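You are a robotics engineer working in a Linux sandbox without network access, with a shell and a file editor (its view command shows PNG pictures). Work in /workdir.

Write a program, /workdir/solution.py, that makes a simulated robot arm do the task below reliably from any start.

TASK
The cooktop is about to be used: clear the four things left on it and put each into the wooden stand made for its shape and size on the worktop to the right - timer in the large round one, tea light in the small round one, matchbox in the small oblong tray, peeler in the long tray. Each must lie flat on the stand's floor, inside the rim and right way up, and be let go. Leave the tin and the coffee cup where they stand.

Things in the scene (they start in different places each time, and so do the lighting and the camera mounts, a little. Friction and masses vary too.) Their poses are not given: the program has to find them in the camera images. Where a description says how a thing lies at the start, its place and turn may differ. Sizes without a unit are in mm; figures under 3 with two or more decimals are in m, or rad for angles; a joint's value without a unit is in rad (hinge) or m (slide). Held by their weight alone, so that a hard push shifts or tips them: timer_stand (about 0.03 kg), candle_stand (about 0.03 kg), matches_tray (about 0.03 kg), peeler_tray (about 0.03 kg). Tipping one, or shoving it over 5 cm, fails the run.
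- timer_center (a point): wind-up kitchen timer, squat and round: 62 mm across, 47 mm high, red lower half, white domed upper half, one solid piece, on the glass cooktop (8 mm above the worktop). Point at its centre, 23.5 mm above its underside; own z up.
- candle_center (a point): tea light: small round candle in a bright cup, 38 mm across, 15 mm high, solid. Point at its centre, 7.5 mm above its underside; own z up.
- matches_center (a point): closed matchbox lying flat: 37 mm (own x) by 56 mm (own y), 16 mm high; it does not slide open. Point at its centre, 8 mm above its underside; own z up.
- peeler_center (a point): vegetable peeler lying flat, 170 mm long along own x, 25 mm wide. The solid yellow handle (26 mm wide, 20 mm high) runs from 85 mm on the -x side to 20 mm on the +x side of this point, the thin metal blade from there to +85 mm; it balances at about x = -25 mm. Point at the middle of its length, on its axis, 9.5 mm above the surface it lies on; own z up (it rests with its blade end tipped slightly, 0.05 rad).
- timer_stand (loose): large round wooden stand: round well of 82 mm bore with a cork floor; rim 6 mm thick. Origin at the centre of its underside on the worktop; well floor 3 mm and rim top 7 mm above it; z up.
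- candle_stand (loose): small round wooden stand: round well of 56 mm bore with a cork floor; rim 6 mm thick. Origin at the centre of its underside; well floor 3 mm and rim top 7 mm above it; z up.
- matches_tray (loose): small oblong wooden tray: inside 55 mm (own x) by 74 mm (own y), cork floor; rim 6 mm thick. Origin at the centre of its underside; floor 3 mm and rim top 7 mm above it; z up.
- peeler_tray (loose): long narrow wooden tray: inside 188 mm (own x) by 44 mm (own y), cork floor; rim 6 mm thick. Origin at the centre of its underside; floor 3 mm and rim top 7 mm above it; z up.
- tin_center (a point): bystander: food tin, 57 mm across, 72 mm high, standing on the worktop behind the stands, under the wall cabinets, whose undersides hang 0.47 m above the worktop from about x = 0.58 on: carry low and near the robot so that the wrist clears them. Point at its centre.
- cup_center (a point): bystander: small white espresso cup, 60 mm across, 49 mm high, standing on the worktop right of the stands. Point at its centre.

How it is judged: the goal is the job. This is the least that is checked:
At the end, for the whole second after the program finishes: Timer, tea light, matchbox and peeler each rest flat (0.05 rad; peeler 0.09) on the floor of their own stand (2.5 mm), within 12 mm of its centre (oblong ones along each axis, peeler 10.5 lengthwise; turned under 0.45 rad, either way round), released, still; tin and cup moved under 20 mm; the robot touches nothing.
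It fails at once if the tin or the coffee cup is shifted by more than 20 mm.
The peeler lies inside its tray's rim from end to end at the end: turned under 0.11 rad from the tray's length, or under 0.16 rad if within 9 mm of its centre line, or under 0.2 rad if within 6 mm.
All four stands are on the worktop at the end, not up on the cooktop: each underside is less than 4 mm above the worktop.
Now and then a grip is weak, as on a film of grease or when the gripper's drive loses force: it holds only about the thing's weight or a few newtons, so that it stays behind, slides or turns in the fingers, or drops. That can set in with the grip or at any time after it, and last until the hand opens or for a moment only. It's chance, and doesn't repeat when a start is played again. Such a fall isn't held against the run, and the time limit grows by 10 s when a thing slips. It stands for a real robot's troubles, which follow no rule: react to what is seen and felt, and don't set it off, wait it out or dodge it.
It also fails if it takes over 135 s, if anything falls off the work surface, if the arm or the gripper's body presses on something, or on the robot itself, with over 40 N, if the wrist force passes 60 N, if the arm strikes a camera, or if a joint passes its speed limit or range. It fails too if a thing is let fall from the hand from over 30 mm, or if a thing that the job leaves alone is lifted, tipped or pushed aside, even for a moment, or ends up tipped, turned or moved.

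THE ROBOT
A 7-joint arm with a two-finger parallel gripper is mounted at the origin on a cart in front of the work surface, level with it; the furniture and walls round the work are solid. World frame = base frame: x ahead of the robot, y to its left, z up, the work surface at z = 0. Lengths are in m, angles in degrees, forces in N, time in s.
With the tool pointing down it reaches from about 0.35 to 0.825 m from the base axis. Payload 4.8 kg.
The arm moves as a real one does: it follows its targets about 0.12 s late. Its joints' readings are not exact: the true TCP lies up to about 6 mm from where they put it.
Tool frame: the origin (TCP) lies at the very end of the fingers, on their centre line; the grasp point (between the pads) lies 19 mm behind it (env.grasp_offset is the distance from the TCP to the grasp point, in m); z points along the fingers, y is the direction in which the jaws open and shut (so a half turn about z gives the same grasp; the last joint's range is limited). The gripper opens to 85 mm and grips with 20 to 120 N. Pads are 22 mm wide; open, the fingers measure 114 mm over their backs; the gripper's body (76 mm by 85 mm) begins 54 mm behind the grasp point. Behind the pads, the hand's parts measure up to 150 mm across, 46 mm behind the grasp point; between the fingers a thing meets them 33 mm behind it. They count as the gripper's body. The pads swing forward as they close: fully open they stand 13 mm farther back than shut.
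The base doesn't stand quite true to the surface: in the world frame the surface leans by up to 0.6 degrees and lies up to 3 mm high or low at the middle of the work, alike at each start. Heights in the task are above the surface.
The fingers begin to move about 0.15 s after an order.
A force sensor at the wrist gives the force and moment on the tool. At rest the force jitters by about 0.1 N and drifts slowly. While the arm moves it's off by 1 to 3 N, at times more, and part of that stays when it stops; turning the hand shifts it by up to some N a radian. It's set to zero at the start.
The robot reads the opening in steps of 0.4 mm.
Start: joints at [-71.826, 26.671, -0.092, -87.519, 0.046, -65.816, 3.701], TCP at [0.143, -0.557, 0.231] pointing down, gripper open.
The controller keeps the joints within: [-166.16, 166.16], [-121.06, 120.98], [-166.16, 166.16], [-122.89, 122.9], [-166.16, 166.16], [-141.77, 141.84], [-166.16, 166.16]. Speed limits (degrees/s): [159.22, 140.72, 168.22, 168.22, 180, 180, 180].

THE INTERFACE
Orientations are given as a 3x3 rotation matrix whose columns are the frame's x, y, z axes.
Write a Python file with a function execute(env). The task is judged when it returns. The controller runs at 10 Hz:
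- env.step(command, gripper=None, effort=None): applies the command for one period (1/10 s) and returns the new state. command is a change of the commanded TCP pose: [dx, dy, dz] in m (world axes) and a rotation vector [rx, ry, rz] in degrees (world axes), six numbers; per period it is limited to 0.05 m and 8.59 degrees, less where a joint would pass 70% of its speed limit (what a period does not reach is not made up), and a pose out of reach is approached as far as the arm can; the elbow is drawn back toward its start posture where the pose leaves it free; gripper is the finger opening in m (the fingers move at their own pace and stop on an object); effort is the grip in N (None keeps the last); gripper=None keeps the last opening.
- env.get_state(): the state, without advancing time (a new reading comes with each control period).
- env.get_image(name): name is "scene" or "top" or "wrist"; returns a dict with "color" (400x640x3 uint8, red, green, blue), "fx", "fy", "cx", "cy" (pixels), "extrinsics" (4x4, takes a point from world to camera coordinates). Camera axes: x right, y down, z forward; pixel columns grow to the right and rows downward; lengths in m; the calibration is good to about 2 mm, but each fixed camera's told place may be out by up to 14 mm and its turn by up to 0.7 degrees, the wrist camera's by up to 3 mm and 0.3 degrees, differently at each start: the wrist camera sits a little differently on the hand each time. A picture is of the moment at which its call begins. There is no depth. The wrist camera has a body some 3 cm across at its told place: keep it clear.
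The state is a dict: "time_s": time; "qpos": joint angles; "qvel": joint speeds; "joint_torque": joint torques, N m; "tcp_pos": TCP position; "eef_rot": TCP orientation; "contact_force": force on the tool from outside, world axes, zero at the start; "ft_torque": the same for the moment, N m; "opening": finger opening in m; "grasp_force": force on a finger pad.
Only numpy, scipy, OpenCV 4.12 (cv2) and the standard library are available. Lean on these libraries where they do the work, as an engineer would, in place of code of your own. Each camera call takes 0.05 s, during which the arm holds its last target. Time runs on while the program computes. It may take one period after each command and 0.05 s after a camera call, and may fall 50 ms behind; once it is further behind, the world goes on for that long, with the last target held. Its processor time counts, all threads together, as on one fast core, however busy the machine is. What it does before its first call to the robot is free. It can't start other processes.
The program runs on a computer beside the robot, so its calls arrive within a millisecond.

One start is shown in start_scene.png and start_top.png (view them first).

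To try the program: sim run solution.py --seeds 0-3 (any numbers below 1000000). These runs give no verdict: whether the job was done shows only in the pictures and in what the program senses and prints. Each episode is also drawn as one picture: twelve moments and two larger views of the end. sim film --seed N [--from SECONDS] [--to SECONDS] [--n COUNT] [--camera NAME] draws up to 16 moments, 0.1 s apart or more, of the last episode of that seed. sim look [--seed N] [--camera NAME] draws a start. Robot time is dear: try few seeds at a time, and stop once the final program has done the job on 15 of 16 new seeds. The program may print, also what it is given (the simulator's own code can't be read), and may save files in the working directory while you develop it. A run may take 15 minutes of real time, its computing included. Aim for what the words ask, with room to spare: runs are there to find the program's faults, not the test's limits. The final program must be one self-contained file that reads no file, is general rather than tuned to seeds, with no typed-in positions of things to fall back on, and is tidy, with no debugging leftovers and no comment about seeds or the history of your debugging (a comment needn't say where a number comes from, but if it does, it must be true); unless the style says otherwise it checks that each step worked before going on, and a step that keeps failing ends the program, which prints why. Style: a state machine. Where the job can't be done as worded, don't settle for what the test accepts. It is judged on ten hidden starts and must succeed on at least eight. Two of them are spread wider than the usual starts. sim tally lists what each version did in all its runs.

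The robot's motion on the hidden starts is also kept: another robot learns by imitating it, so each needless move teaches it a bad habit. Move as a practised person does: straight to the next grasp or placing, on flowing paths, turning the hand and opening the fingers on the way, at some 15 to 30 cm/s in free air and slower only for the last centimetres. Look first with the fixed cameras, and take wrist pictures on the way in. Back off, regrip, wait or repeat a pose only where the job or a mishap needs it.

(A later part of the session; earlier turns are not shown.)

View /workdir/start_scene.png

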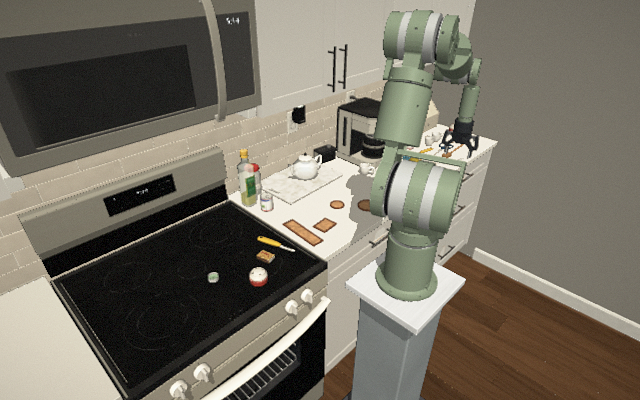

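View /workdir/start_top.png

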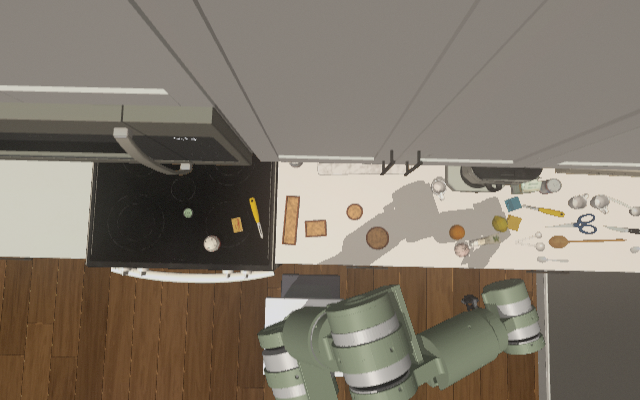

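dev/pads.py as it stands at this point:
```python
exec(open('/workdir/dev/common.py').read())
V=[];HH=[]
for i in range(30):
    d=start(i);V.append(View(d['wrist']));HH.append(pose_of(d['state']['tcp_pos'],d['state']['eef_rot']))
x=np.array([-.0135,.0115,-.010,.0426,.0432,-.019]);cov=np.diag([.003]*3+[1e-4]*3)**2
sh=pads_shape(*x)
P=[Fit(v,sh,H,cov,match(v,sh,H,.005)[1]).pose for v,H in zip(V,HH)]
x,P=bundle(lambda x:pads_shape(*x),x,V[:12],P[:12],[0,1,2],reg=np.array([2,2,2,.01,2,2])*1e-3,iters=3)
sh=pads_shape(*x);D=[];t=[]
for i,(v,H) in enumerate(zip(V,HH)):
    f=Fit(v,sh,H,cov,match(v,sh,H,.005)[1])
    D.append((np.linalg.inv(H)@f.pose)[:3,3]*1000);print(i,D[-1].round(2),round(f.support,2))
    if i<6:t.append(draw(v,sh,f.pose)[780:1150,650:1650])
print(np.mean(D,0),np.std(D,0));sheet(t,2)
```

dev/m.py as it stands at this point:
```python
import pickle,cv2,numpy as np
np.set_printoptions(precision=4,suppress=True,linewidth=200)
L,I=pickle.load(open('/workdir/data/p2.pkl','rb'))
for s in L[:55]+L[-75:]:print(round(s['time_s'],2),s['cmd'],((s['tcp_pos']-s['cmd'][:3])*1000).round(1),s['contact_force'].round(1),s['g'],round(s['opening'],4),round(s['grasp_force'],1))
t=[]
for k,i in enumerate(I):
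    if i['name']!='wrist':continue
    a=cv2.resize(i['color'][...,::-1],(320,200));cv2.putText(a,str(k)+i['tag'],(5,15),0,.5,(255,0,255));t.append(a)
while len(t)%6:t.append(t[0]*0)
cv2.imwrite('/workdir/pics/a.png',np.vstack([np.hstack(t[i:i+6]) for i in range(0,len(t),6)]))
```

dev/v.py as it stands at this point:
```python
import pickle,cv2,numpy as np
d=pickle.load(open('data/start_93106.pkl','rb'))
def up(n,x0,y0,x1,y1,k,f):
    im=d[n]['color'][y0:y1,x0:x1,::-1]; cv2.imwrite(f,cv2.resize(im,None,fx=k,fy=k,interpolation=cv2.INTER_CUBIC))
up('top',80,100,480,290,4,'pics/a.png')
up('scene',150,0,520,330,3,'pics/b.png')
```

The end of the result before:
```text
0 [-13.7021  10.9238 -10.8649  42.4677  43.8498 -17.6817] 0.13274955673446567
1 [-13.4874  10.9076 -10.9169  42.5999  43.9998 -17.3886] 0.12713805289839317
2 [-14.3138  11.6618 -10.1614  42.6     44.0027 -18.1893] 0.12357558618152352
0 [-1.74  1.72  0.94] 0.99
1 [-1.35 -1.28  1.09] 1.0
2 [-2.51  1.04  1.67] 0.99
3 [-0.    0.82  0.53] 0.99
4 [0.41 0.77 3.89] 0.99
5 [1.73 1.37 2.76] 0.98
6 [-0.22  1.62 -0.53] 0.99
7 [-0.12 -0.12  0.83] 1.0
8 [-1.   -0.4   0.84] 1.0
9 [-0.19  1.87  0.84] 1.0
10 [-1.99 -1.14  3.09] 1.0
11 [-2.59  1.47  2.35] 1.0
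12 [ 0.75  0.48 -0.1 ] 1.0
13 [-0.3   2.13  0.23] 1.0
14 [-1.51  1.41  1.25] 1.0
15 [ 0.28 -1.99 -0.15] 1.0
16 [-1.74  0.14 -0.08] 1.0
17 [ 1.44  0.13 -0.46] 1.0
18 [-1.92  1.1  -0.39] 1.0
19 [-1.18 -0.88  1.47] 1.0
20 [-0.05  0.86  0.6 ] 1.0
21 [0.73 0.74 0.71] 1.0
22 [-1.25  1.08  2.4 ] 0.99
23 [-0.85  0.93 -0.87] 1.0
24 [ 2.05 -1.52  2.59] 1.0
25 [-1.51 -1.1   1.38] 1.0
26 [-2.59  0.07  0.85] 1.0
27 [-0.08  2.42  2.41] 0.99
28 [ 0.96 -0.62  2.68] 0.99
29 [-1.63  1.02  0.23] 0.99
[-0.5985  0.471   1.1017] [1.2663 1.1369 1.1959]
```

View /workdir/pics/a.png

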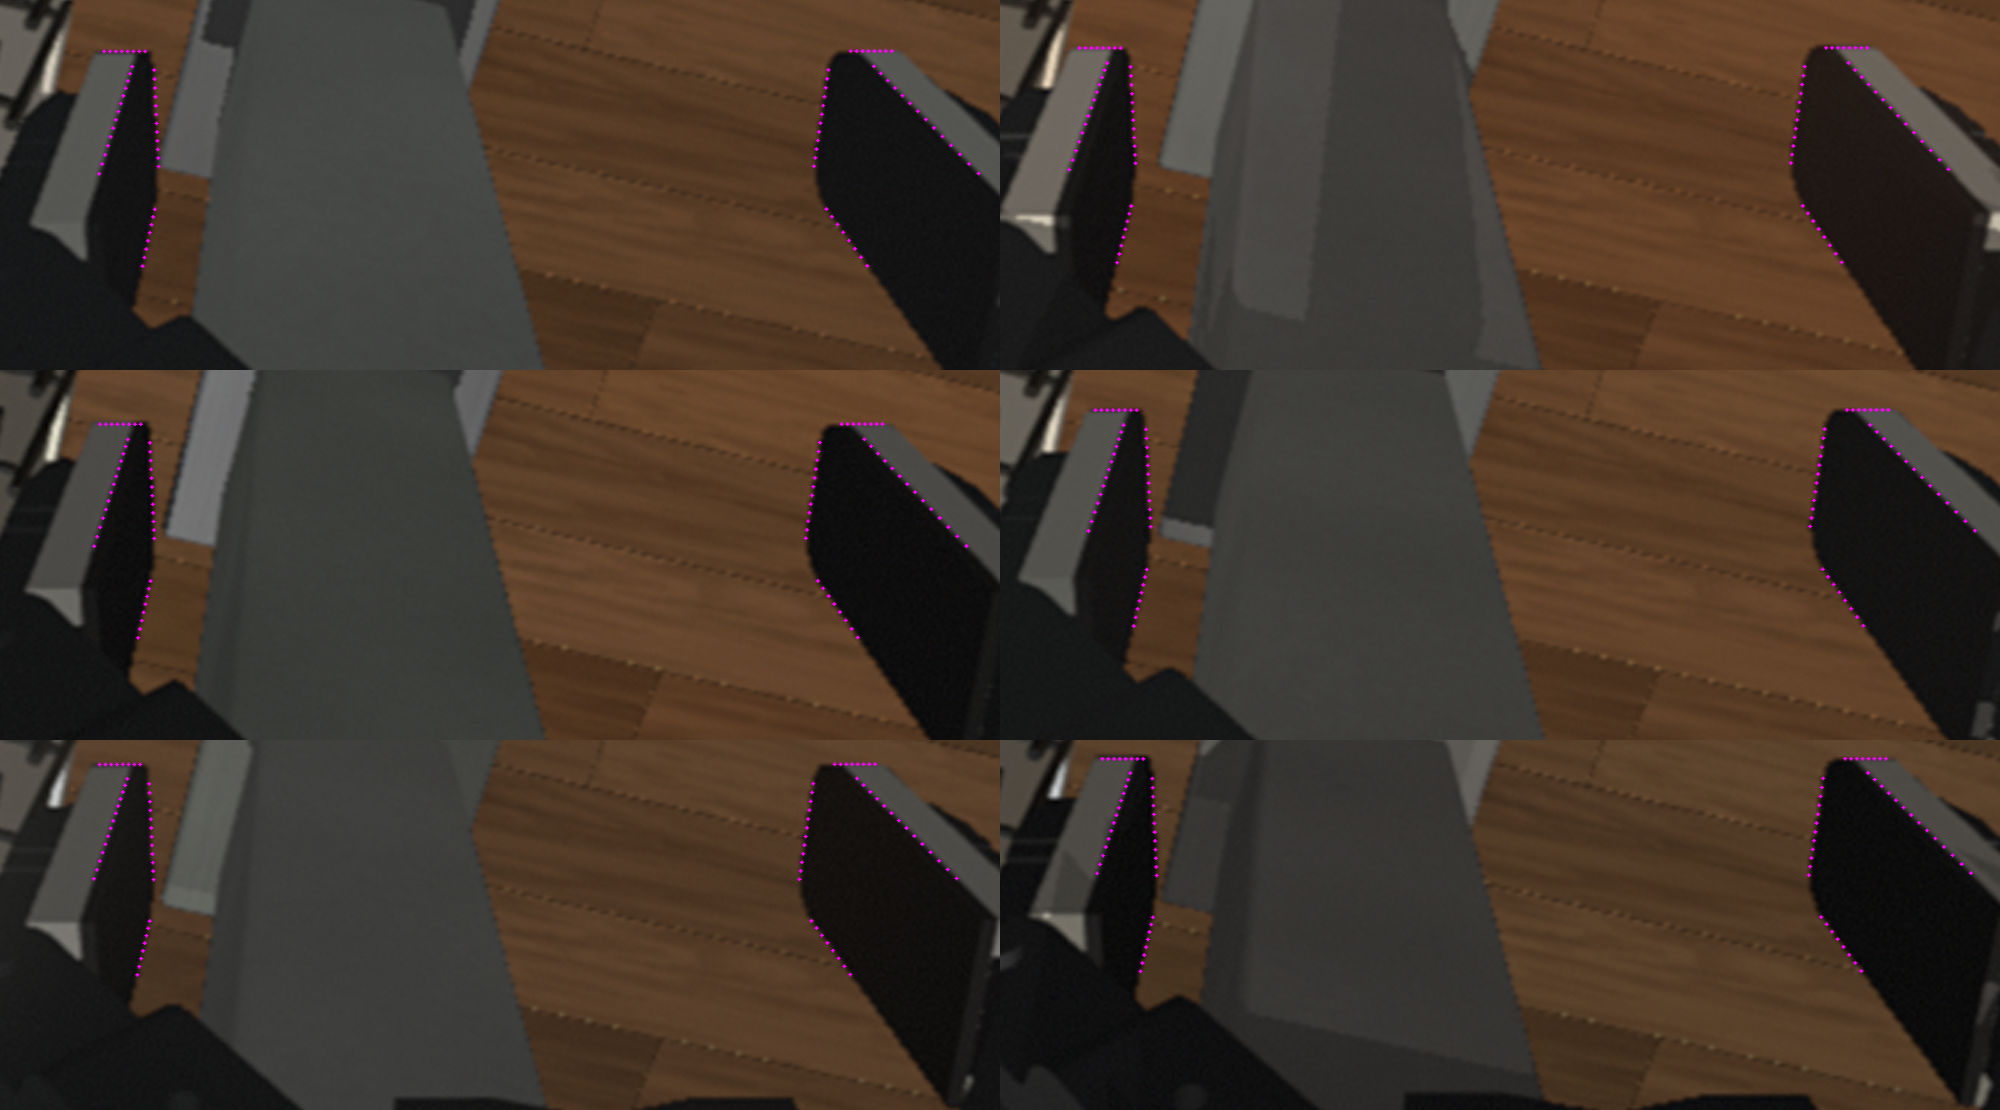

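```bash
cd /workdir; sed -i 's/def pads_shape(.*/def pads_shape(tip=-0.0132, near=0.0110, far=-0.0108, inner=0.0426, crease=0.0440, corner=-0.0171):/' dev/part1.py
cat >> dev/part2.py <<'E'


def pad_setback(opening):
    """How far the finger ends stand behind the TCP: they swing on an arc."""
    return np.interp(opening, [0.0, 0.026, 0.038, 0.05, 0.062, 0.074, 0.085],
                     [0.0, 0.0012, 0.0024, 0.0041, 0.0063, 0.0093, 0.013])


def hide_hand(view, hand, opening):
    tip = -pad_setback(opening)
    for side in (-1, 1):
        gap = side * opening / 2
        view.hide(apply(hand, box((-0.011, 0.011), (gap, gap + side * 0.009), (tip, tip - 0.038))))
        view.hide(apply(hand, np.r_[box((-0.011, 0.011), (gap, gap + side * 0.014), (tip - 0.02,)),
                                    box((-0.02, 0.02), (gap, gap + side * 0.03), (tip - 0.04,)),
                                    box((-0.02, 0.02), (side * 0.008, side * 0.075), (-0.065,))]))
E
cat > dev/obj.py <<'E'
exec(open('/workdir/dev/common.py').read())
L,I=pickle.load(open('/workdir/data/p2.pkl','rb'))
hand=lambda c:pose_of(c['state']['tcp_pos'],c['state']['eef_rot'])
v=View(I[0]);H=hand(I[0]);sh=pads_shape();f=Fit(v,sh,H,np.diag([.003]*3+[1e-4]*3)**2,match(v,sh,H,.005)[1]);shift=-(np.linalg.inv(H)@f.pose)[:3,3];print(shift)
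V={}
for k,c in enumerate(I):
    if c['name']=='wrist':V[k]=View(c,hand(c)[:3,:3]@shift);hide_hand(V[k],hand(c),c['state']['opening'])
def timer(x):return round_shape(.031,[(x[0],0),(x[1],.006),(x[2],.022),(x[3],.034),(x[4],.042),(x[5],.047)])
tx=np.array([.002,0,0,.003,.007,.018])
S=dict(timer=(timer(tx),[.466,.315,.008],0),candle=(round_shape(.019,[(0,0),(0,.015)]),[.4,.484,.008],0),match=(matchbox_shape(),[.423,.224,.008],np.radians(108)),
 peeler=(peeler_shape(),[.563,.356,.008],np.arctan2(.069,-.15)),cs=(stand_shape(.056),[.418,.066,0],0),ts=(stand_shape(.082),[.36,-.385,0],0),pt=(stand_shape(.188,.044),[.49,-.03,0],.12),mt=(stand_shape(.055,.074),[.455,-.29,0],np.radians(38)))
t=[];R={}
for n,(sh,p,y) in S.items():
    P=pose_of(p,turn(y));R[n]=[]
    for k,v in V.items():
        if v.shows(v.outline(sh,P)[1]).mean()<.5:continue
        t0=time.time();sc,P0=max((match(v,sh,moved_by(P,np.r_[0,0,0,0,0,a]),.025) for a in ((0,) if sh.period is None else (-.1,0,.1))),key=lambda t:t[0]);t1=time.time()
        f=Fit(v,sh,P,np.diag([.02,.02,.01,.005,.005,.1])**2,P0)
        print(n,k,f.pose[:3,3]*1000,'yaw %.1f sc %.2f seen %.2f sup %.2f sz %.1f ms %d %d'%(np.degrees(heading(f.pose)),sc,f.seen,f.support,1000*f.cov[2,2]**.5,1000*(t1-t0),1000*(time.time()-t1)))
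        R[n].append((k,f.pose))
    for k,Q in R[n][1::max(1,len(R[n])//3)][:3]:t.append(draw(V[k],sh,Q,z=2 if n in('peeler','pt') else 3,size=400))
sheet(t,5)
cv2.imwrite('pics/b.png',np.vstack([np.hstack([V[k].color[...,::-1]//2+V[k].hidden[...,None]*np.uint8([0,60,0]) for k in ks]) for ks in ((43,44),(46,47))]))
E
python3 dev/obj.py
```

View /workdir/pics/a.png

View /workdir/pics/b.png

```text
[0.0007 0.0013 0.    ]
timer 13 [475.9158 294.8826   9.3216] yaw 0.0 sc 0.79 seen 1.00 sup 0.71 sz 0.8 ms 11 12
timer 14 [476.2712 295.184   10.349 ] yaw -0.0 sc 0.78 seen 1.00 sup 0.73 sz 0.9 ms 11 11
timer 15 [476.3755 296.1101  12.929 ] yaw -0.0 sc 0.86 seen 1.00 sup 0.98 sz 0.8 ms 11 11
timer 16 [476.9889 295.8117  11.9073] yaw 0.0 sc 0.81 seen 1.00 sup 0.79 sz 0.9 ms 20 12
timer 17 [477.7744 296.5571  12.9652] yaw -0.0 sc 0.77 seen 1.00 sup 0.88 sz 0.9 ms 21 11
timer 20 [475.447  289.2387  -1.615 ] yaw -0.0 sc 0.77 seen 1.00 sup 0.67 sz 1.3 ms 20 12
timer 21 [478.0127 297.2967  10.3119] yaw 0.0 sc 0.51 seen 1.00 sup 0.81 sz 0.7 ms 20 11
timer 22 [477.9145 301.0471  15.3568] yaw -0.0 sc 0.38 seen 0.52 sup 0.92 sz 2.1 ms 19 11
timer 29 [478.5174 298.2397  11.9702] yaw 0.0 sc 0.37 seen 0.52 sup 0.92 sz 1.6 ms 20 12
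timer 30 [478.0304 296.3585   9.221 ] yaw 0.0 sc 0.45 seen 0.88 sup 0.88 sz 0.6 ms 19 12
timer 31 [478.1053 296.2831   9.229 ] yaw 0.0 sc 0.40 seen 0.81 sup 0.92 sz 0.6 ms 20 11
timer 34 [478.2344 296.2836   9.4372] yaw 0.0 sc 0.50 seen 0.81 sup 0.90 sz 0.6 ms 19 11
timer 35 [477.9921 296.0911  10.6778] yaw -0.0 sc 0.64 seen 0.98 sup 0.70 sz 0.8 ms 21 12
timer 36 [475.7195 299.3617  13.7297] yaw -0.0 sc 0.57 seen 0.75 sup 0.61 sz 1.6 ms 20 11
candle 16 [408.8873 467.9023   3.0914] yaw 0.0 sc 0.88 seen 1.00 sup 1.00 sz 1.1 ms 3 11
candle 17 [408.9861 467.3896   3.2998] yaw 0.0 sc 0.88 seen 1.00 sup 1.00 sz 1.2 ms 3 11
candle 20 [409.4167 466.9814   3.6444] yaw 0.0 sc 0.88 seen 1.00 sup 0.98 sz 1.2 ms 3 11
candle 21 [410.6055 466.0309   4.5441] yaw 0.0 sc 0.90 seen 1.00 sup 1.00 sz 1.2 ms 3 12
candle 22 [411.5115 465.3874   5.1989] yaw 0.0 sc 0.87 seen 1.00 sup 0.98 sz 1.2 ms 3 11
candle 23 [411.8053 465.2723   5.6572] yaw 0.0 sc 0.87 seen 1.00 sup 1.00 sz 1.1 ms 11 12
candle 24 [411.7662 465.4418   6.2406] yaw 0.0 sc 0.86 seen 1.00 sup 1.00 sz 1.0 ms 10 11
candle 25 [411.7166 465.5811   6.5861] yaw 0.0 sc 0.85 seen 1.00 sup 1.00 sz 0.8 ms 10 11
candle 26 [411.7749 465.8099   7.1482] yaw 0.0 sc 0.84 seen 1.00 sup 1.00 sz 0.7 ms 10 11
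candle 27 [411.7227 465.8102   7.0763] yaw 0.0 sc 0.80 seen 1.00 sup 1.00 sz 0.7 ms 10 11
candle 28 [411.6818 465.9999   7.5238] yaw 0.0 sc 0.82 seen 1.00 sup 1.00 sz 0.7 ms 11 12
candle 43 [410.7652 469.0122   4.7518] yaw 0.0 sc 0.89 seen 1.00 sup 1.00 sz 0.6 ms 18 11
candle 44 [410.8072 468.9127   4.8757] yaw 0.0 sc 0.89 seen 1.00 sup 1.00 sz 0.6 ms 20 12
candle 45 [410.795  468.9474   4.8193] yaw 0.0 sc 0.89 seen 1.00 sup 1.00 sz 0.6 ms 22 11
candle 46 [410.8211 468.8996   4.9268] yaw 0.0 sc 0.89 seen 1.00 sup 1.00 sz 0.6 ms 22 11
candle 47 [410.8214 468.8859   4.9333] yaw 0.0 sc 0.89 seen 1.00 sup 1.00 sz 0.6 ms 21 11
candle 48 [410.8195 468.8747   4.9404] yaw 0.0 sc 0.89 seen 1.00 sup 1.00 sz 0.6 ms 19 11
match 11 [432.5778 201.3374   6.6206] yaw 108.4 sc 0.81 seen 1.00 sup 0.99 sz 1.1 ms 27 14
match 12 [433.3674 201.2561   7.6116] yaw 108.4 sc 0.80 seen 1.00 sup 1.00 sz 1.1 ms 29 14
match 13 [433.9988 201.6538   7.977 ] yaw 108.3 sc 0.82 seen 1.00 sup 0.75 sz 1.3 ms 21 15
match 14 [434.5087 201.9426   8.3197] yaw 108.3 sc 0.85 seen 1.00 sup 0.90 sz 1.2 ms 22 14
match 15 [433.4677 200.8425   4.2249] yaw 108.2 sc 0.82 seen 1.00 sup 0.91 sz 1.4 ms 21 14
match 16 [435.0056 202.3977   7.4042] yaw 107.9 sc 0.54 seen 0.73 sup 0.90 sz 1.6 ms 21 13
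match 17 [433.1809 200.66     4.8097] yaw 108.1 sc 0.34 seen 0.44 sup 0.87 sz 8.4 ms 21 12
match 35 [435.8428 202.587    8.2591] yaw 108.2 sc 0.50 seen 0.93 sup 0.74 sz 1.1 ms 22 13
match 36 [434.7321 202.0378   7.1594] yaw 108.3 sc 0.70 seen 1.00 sup 0.97 sz 0.9 ms 22 13
match 37 [434.6026 201.8914   7.7836] yaw 108.4 sc 0.75 seen 1.00 sup 0.85 sz 0.9 ms 29 13
match 38 [434.5349 201.9408   7.6639] yaw 108.5 sc 0.77 seen 1.00 sup 0.90 sz 0.9 ms 29 13
match 39 [434.4932 202.0699   7.4386] yaw 108.5 sc 0.73 seen 1.00 sup 0.96 sz 0.8 ms 29 13
match 40 [434.4526 202.1727   7.3546] yaw 108.4 sc 0.71 seen 1.00 sup 1.00 sz 0.6 ms 39 13
match 41 [434.3889 202.2907   7.1137] yaw 108.5 sc 0.71 seen 1.00 sup 1.00 sz 0.5 ms 44 13
match 42 [434.4381 202.3126   7.1906] yaw 108.5 sc 0.70 seen 1.00 sup 1.00 sz 0.5 ms 43 13
match 43 [424.6071 235.4572  -0.2509] yaw 107.9 sc 0.25 seen 1.00 sup 0.33 sz 2.3 ms 23 14
match 44 [424.6317 235.441   -0.2009] yaw 107.9 sc 0.25 seen 1.00 sup 0.33 sz 2.3 ms 23 14
match 45 [424.5215 235.4237   2.6203] yaw 108.0 sc 0.25 seen 1.00 sup 0.34 sz 2.1 ms 23 13
match 46 [424.5684 235.6164   2.8975] yaw 108.0 sc 0.25 seen 1.00 sup 0.34 sz 2.1 ms 23 14
match 47 [425.4997 232.485   -1.5367] yaw 108.0 sc 0.25 seen 1.00 sup 0.36 sz 2.0 ms 23 14
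match 48 [425.5136 232.378   -1.662 ] yaw 108.0 sc 0.25 seen 1.00 sup 0.36 sz 2.0 ms 23 14
peeler 16 [577.3177 336.0521   5.1595] yaw 155.3 sc 0.36 seen 0.47 sup 0.85 sz 2.5 ms 13 12
peeler 17 [577.4713 335.7824   5.1995] yaw 155.2 sc 0.45 seen 0.58 sup 0.94 sz 2.4 ms 12 6
peeler 20 [577.5133 335.5772   3.8056] yaw 155.2 sc 0.46 seen 0.59 sup 0.98 sz 2.3 ms 9 7
peeler 21 [578.6501 335.994    8.9559] yaw 154.9 sc 0.43 seen 0.59 sup 0.84 sz 1.8 ms 9 7
peeler 29 [568.5    343.9299  11.9746] yaw 155.6 sc 0.29 seen 0.54 sup 0.47 sz 5.7 ms 9 6
peeler 30 [566.4925 337.4379  -5.8364] yaw 155.3 sc 0.51 seen 0.76 sup 0.63 sz 3.5 ms 10 7
peeler 31 [578.3176 335.8084   9.2195] yaw 154.8 sc 0.57 seen 0.73 sup 0.82 sz 2.0 ms 12 8
peeler 34 [578.209  335.6817   9.3369] yaw 154.8 sc 0.57 seen 0.73 sup 0.85 sz 2.0 ms 11 7
peeler 35 [573.9805 340.1375  -3.7186] yaw 155.0 sc 0.64 seen 0.87 sup 0.78 sz 2.9 ms 11 7
peeler 36 [577.4657 335.4423   6.6335] yaw 155.0 sc 0.65 seen 0.95 sup 0.61 sz 1.0 ms 10 7
cs 8 [421.7346  47.3258  -7.1519] yaw -0.0 sc 0.49 seen 0.72 sup 0.62 sz 2.3 ms 8 7
cs 9 [421.73    47.9137 -10.4002] yaw 0.0 sc 0.69 seen 1.00 sup 0.73 sz 1.6 ms 9 7
cs 10 [423.1524  43.3255  -7.0378] yaw -0.0 sc 0.71 seen 1.00 sup 0.94 sz 1.4 ms 8 7
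cs 11 [424.1129  42.0535  -5.2085] yaw -0.0 sc 0.71 seen 1.00 sup 1.00 sz 1.2 ms 3 7
cs 12 [424.8623  41.3698  -5.5425] yaw 0.0 sc 0.70 seen 1.00 sup 0.95 sz 1.2 ms 3 7
cs 13 [425.2314  40.7964  -5.3764] yaw 0.0 sc 0.70 seen 1.00 sup 0.82 sz 1.3 ms 4 8
cs 14 [425.5074  40.8409  -4.4829] yaw 0.0 sc 0.67 seen 0.96 sup 0.82 sz 1.4 ms 3 8
cs 15 [426.0482  41.0424  -3.2618] yaw -0.0 sc 0.33 seen 0.66 sup 0.70 sz 2.3 ms 3 6
ts 0 [ 354.727  -399.943    -9.8633] yaw -0.0 sc 0.77 seen 1.00 sup 0.80 sz 1.9 ms 8 7
ts 3 [ 354.7627 -400.0663   -9.9108] yaw -0.0 sc 0.78 seen 1.00 sup 0.91 sz 1.8 ms 9 7
ts 4 [ 354.6316 -401.3448   -8.8785] yaw 0.0 sc 0.78 seen 1.00 sup 1.00 sz 1.3 ms 9 7
ts 5 [ 354.823  -402.8506   -7.9706] yaw 0.0 sc 0.75 seen 1.00 sup 1.00 sz 0.9 ms 9 7
ts 6 [ 355.1406 -403.5975   -7.3966] yaw 0.0 sc 0.73 seen 1.00 sup 0.95 sz 1.0 ms 8 7
ts 7 [ 355.2723 -403.6555   -7.1868] yaw -0.0 sc 0.74 seen 1.00 sup 0.88 sz 1.0 ms 18 8
ts 8 [ 355.6708 -403.8981   -6.9249] yaw -0.0 sc 0.72 seen 1.00 sup 0.77 sz 1.0 ms 3 7
pt 8 [488.822  -46.1259 -10.38  ] yaw 8.0 sc 0.52 seen 0.76 sup 0.76 sz 2.7 ms 15 9
pt 9 [491.2173 -51.4533  -5.0967] yaw 7.9 sc 0.64 seen 0.91 sup 0.60 sz 0.8 ms 19 10
pt 10 [491.7936 -51.5485  -4.8948] yaw 7.9 sc 0.53 seen 0.73 sup 1.00 sz 1.6 ms 16 8
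pt 11 [492.6536 -51.9196  -4.4928] yaw 7.7 sc 0.51 seen 0.69 sup 0.97 sz 1.8 ms 16 9
pt 12 [493.6834 -51.7536  -3.4374] yaw 7.7 sc 0.52 seen 0.72 sup 0.75 sz 1.9 ms 16 9
pt 13 [496.0348 -48.1691   1.8104] yaw 7.6 sc 0.37 seen 0.52 sup 0.73 sz 4.1 ms 18 8
pt 14 [495.1539 -50.3184  -0.764 ] yaw 7.4 sc 0.24 seen 0.34 sup 0.75 sz 7.9 ms 15 7
mt 0 [ 454.6132 -306.0233  -10.0781] yaw 37.5 sc 0.49 seen 0.69 sup 0.74 sz 2.8 ms 12 8
mt 3 [ 454.4165 -306.4005   -9.9432] yaw 37.6 sc 0.52 seen 0.73 sup 0.75 sz 2.5 ms 13 7
mt 4 [ 453.5122 -308.3556   -9.1444] yaw 37.6 sc 0.74 seen 1.00 sup 0.71 sz 1.6 ms 14 8
mt 5 [ 452.1812 -311.1065   -7.4233] yaw 37.5 sc 0.73 seen 1.00 sup 1.00 sz 1.2 ms 15 8
mt 6 [ 452.4572 -311.8618   -6.4233] yaw 37.6 sc 0.72 seen 1.00 sup 1.00 sz 0.9 ms 16 9
mt 7 [ 452.5298 -311.9416   -6.2737] yaw 37.6 sc 0.72 seen 1.00 sup 1.00 sz 0.9 ms 15 8
mt 8 [ 452.7753 -312.1062   -5.912 ] yaw 37.6 sc 0.72 seen 1.00 sup 1.00 sz 0.9 ms 15 8
mt 9 [ 453.3001 -312.6155   -6.357 ] yaw 37.7 sc 0.65 seen 0.91 sup 0.88 sz 1.1 ms 16 8
```

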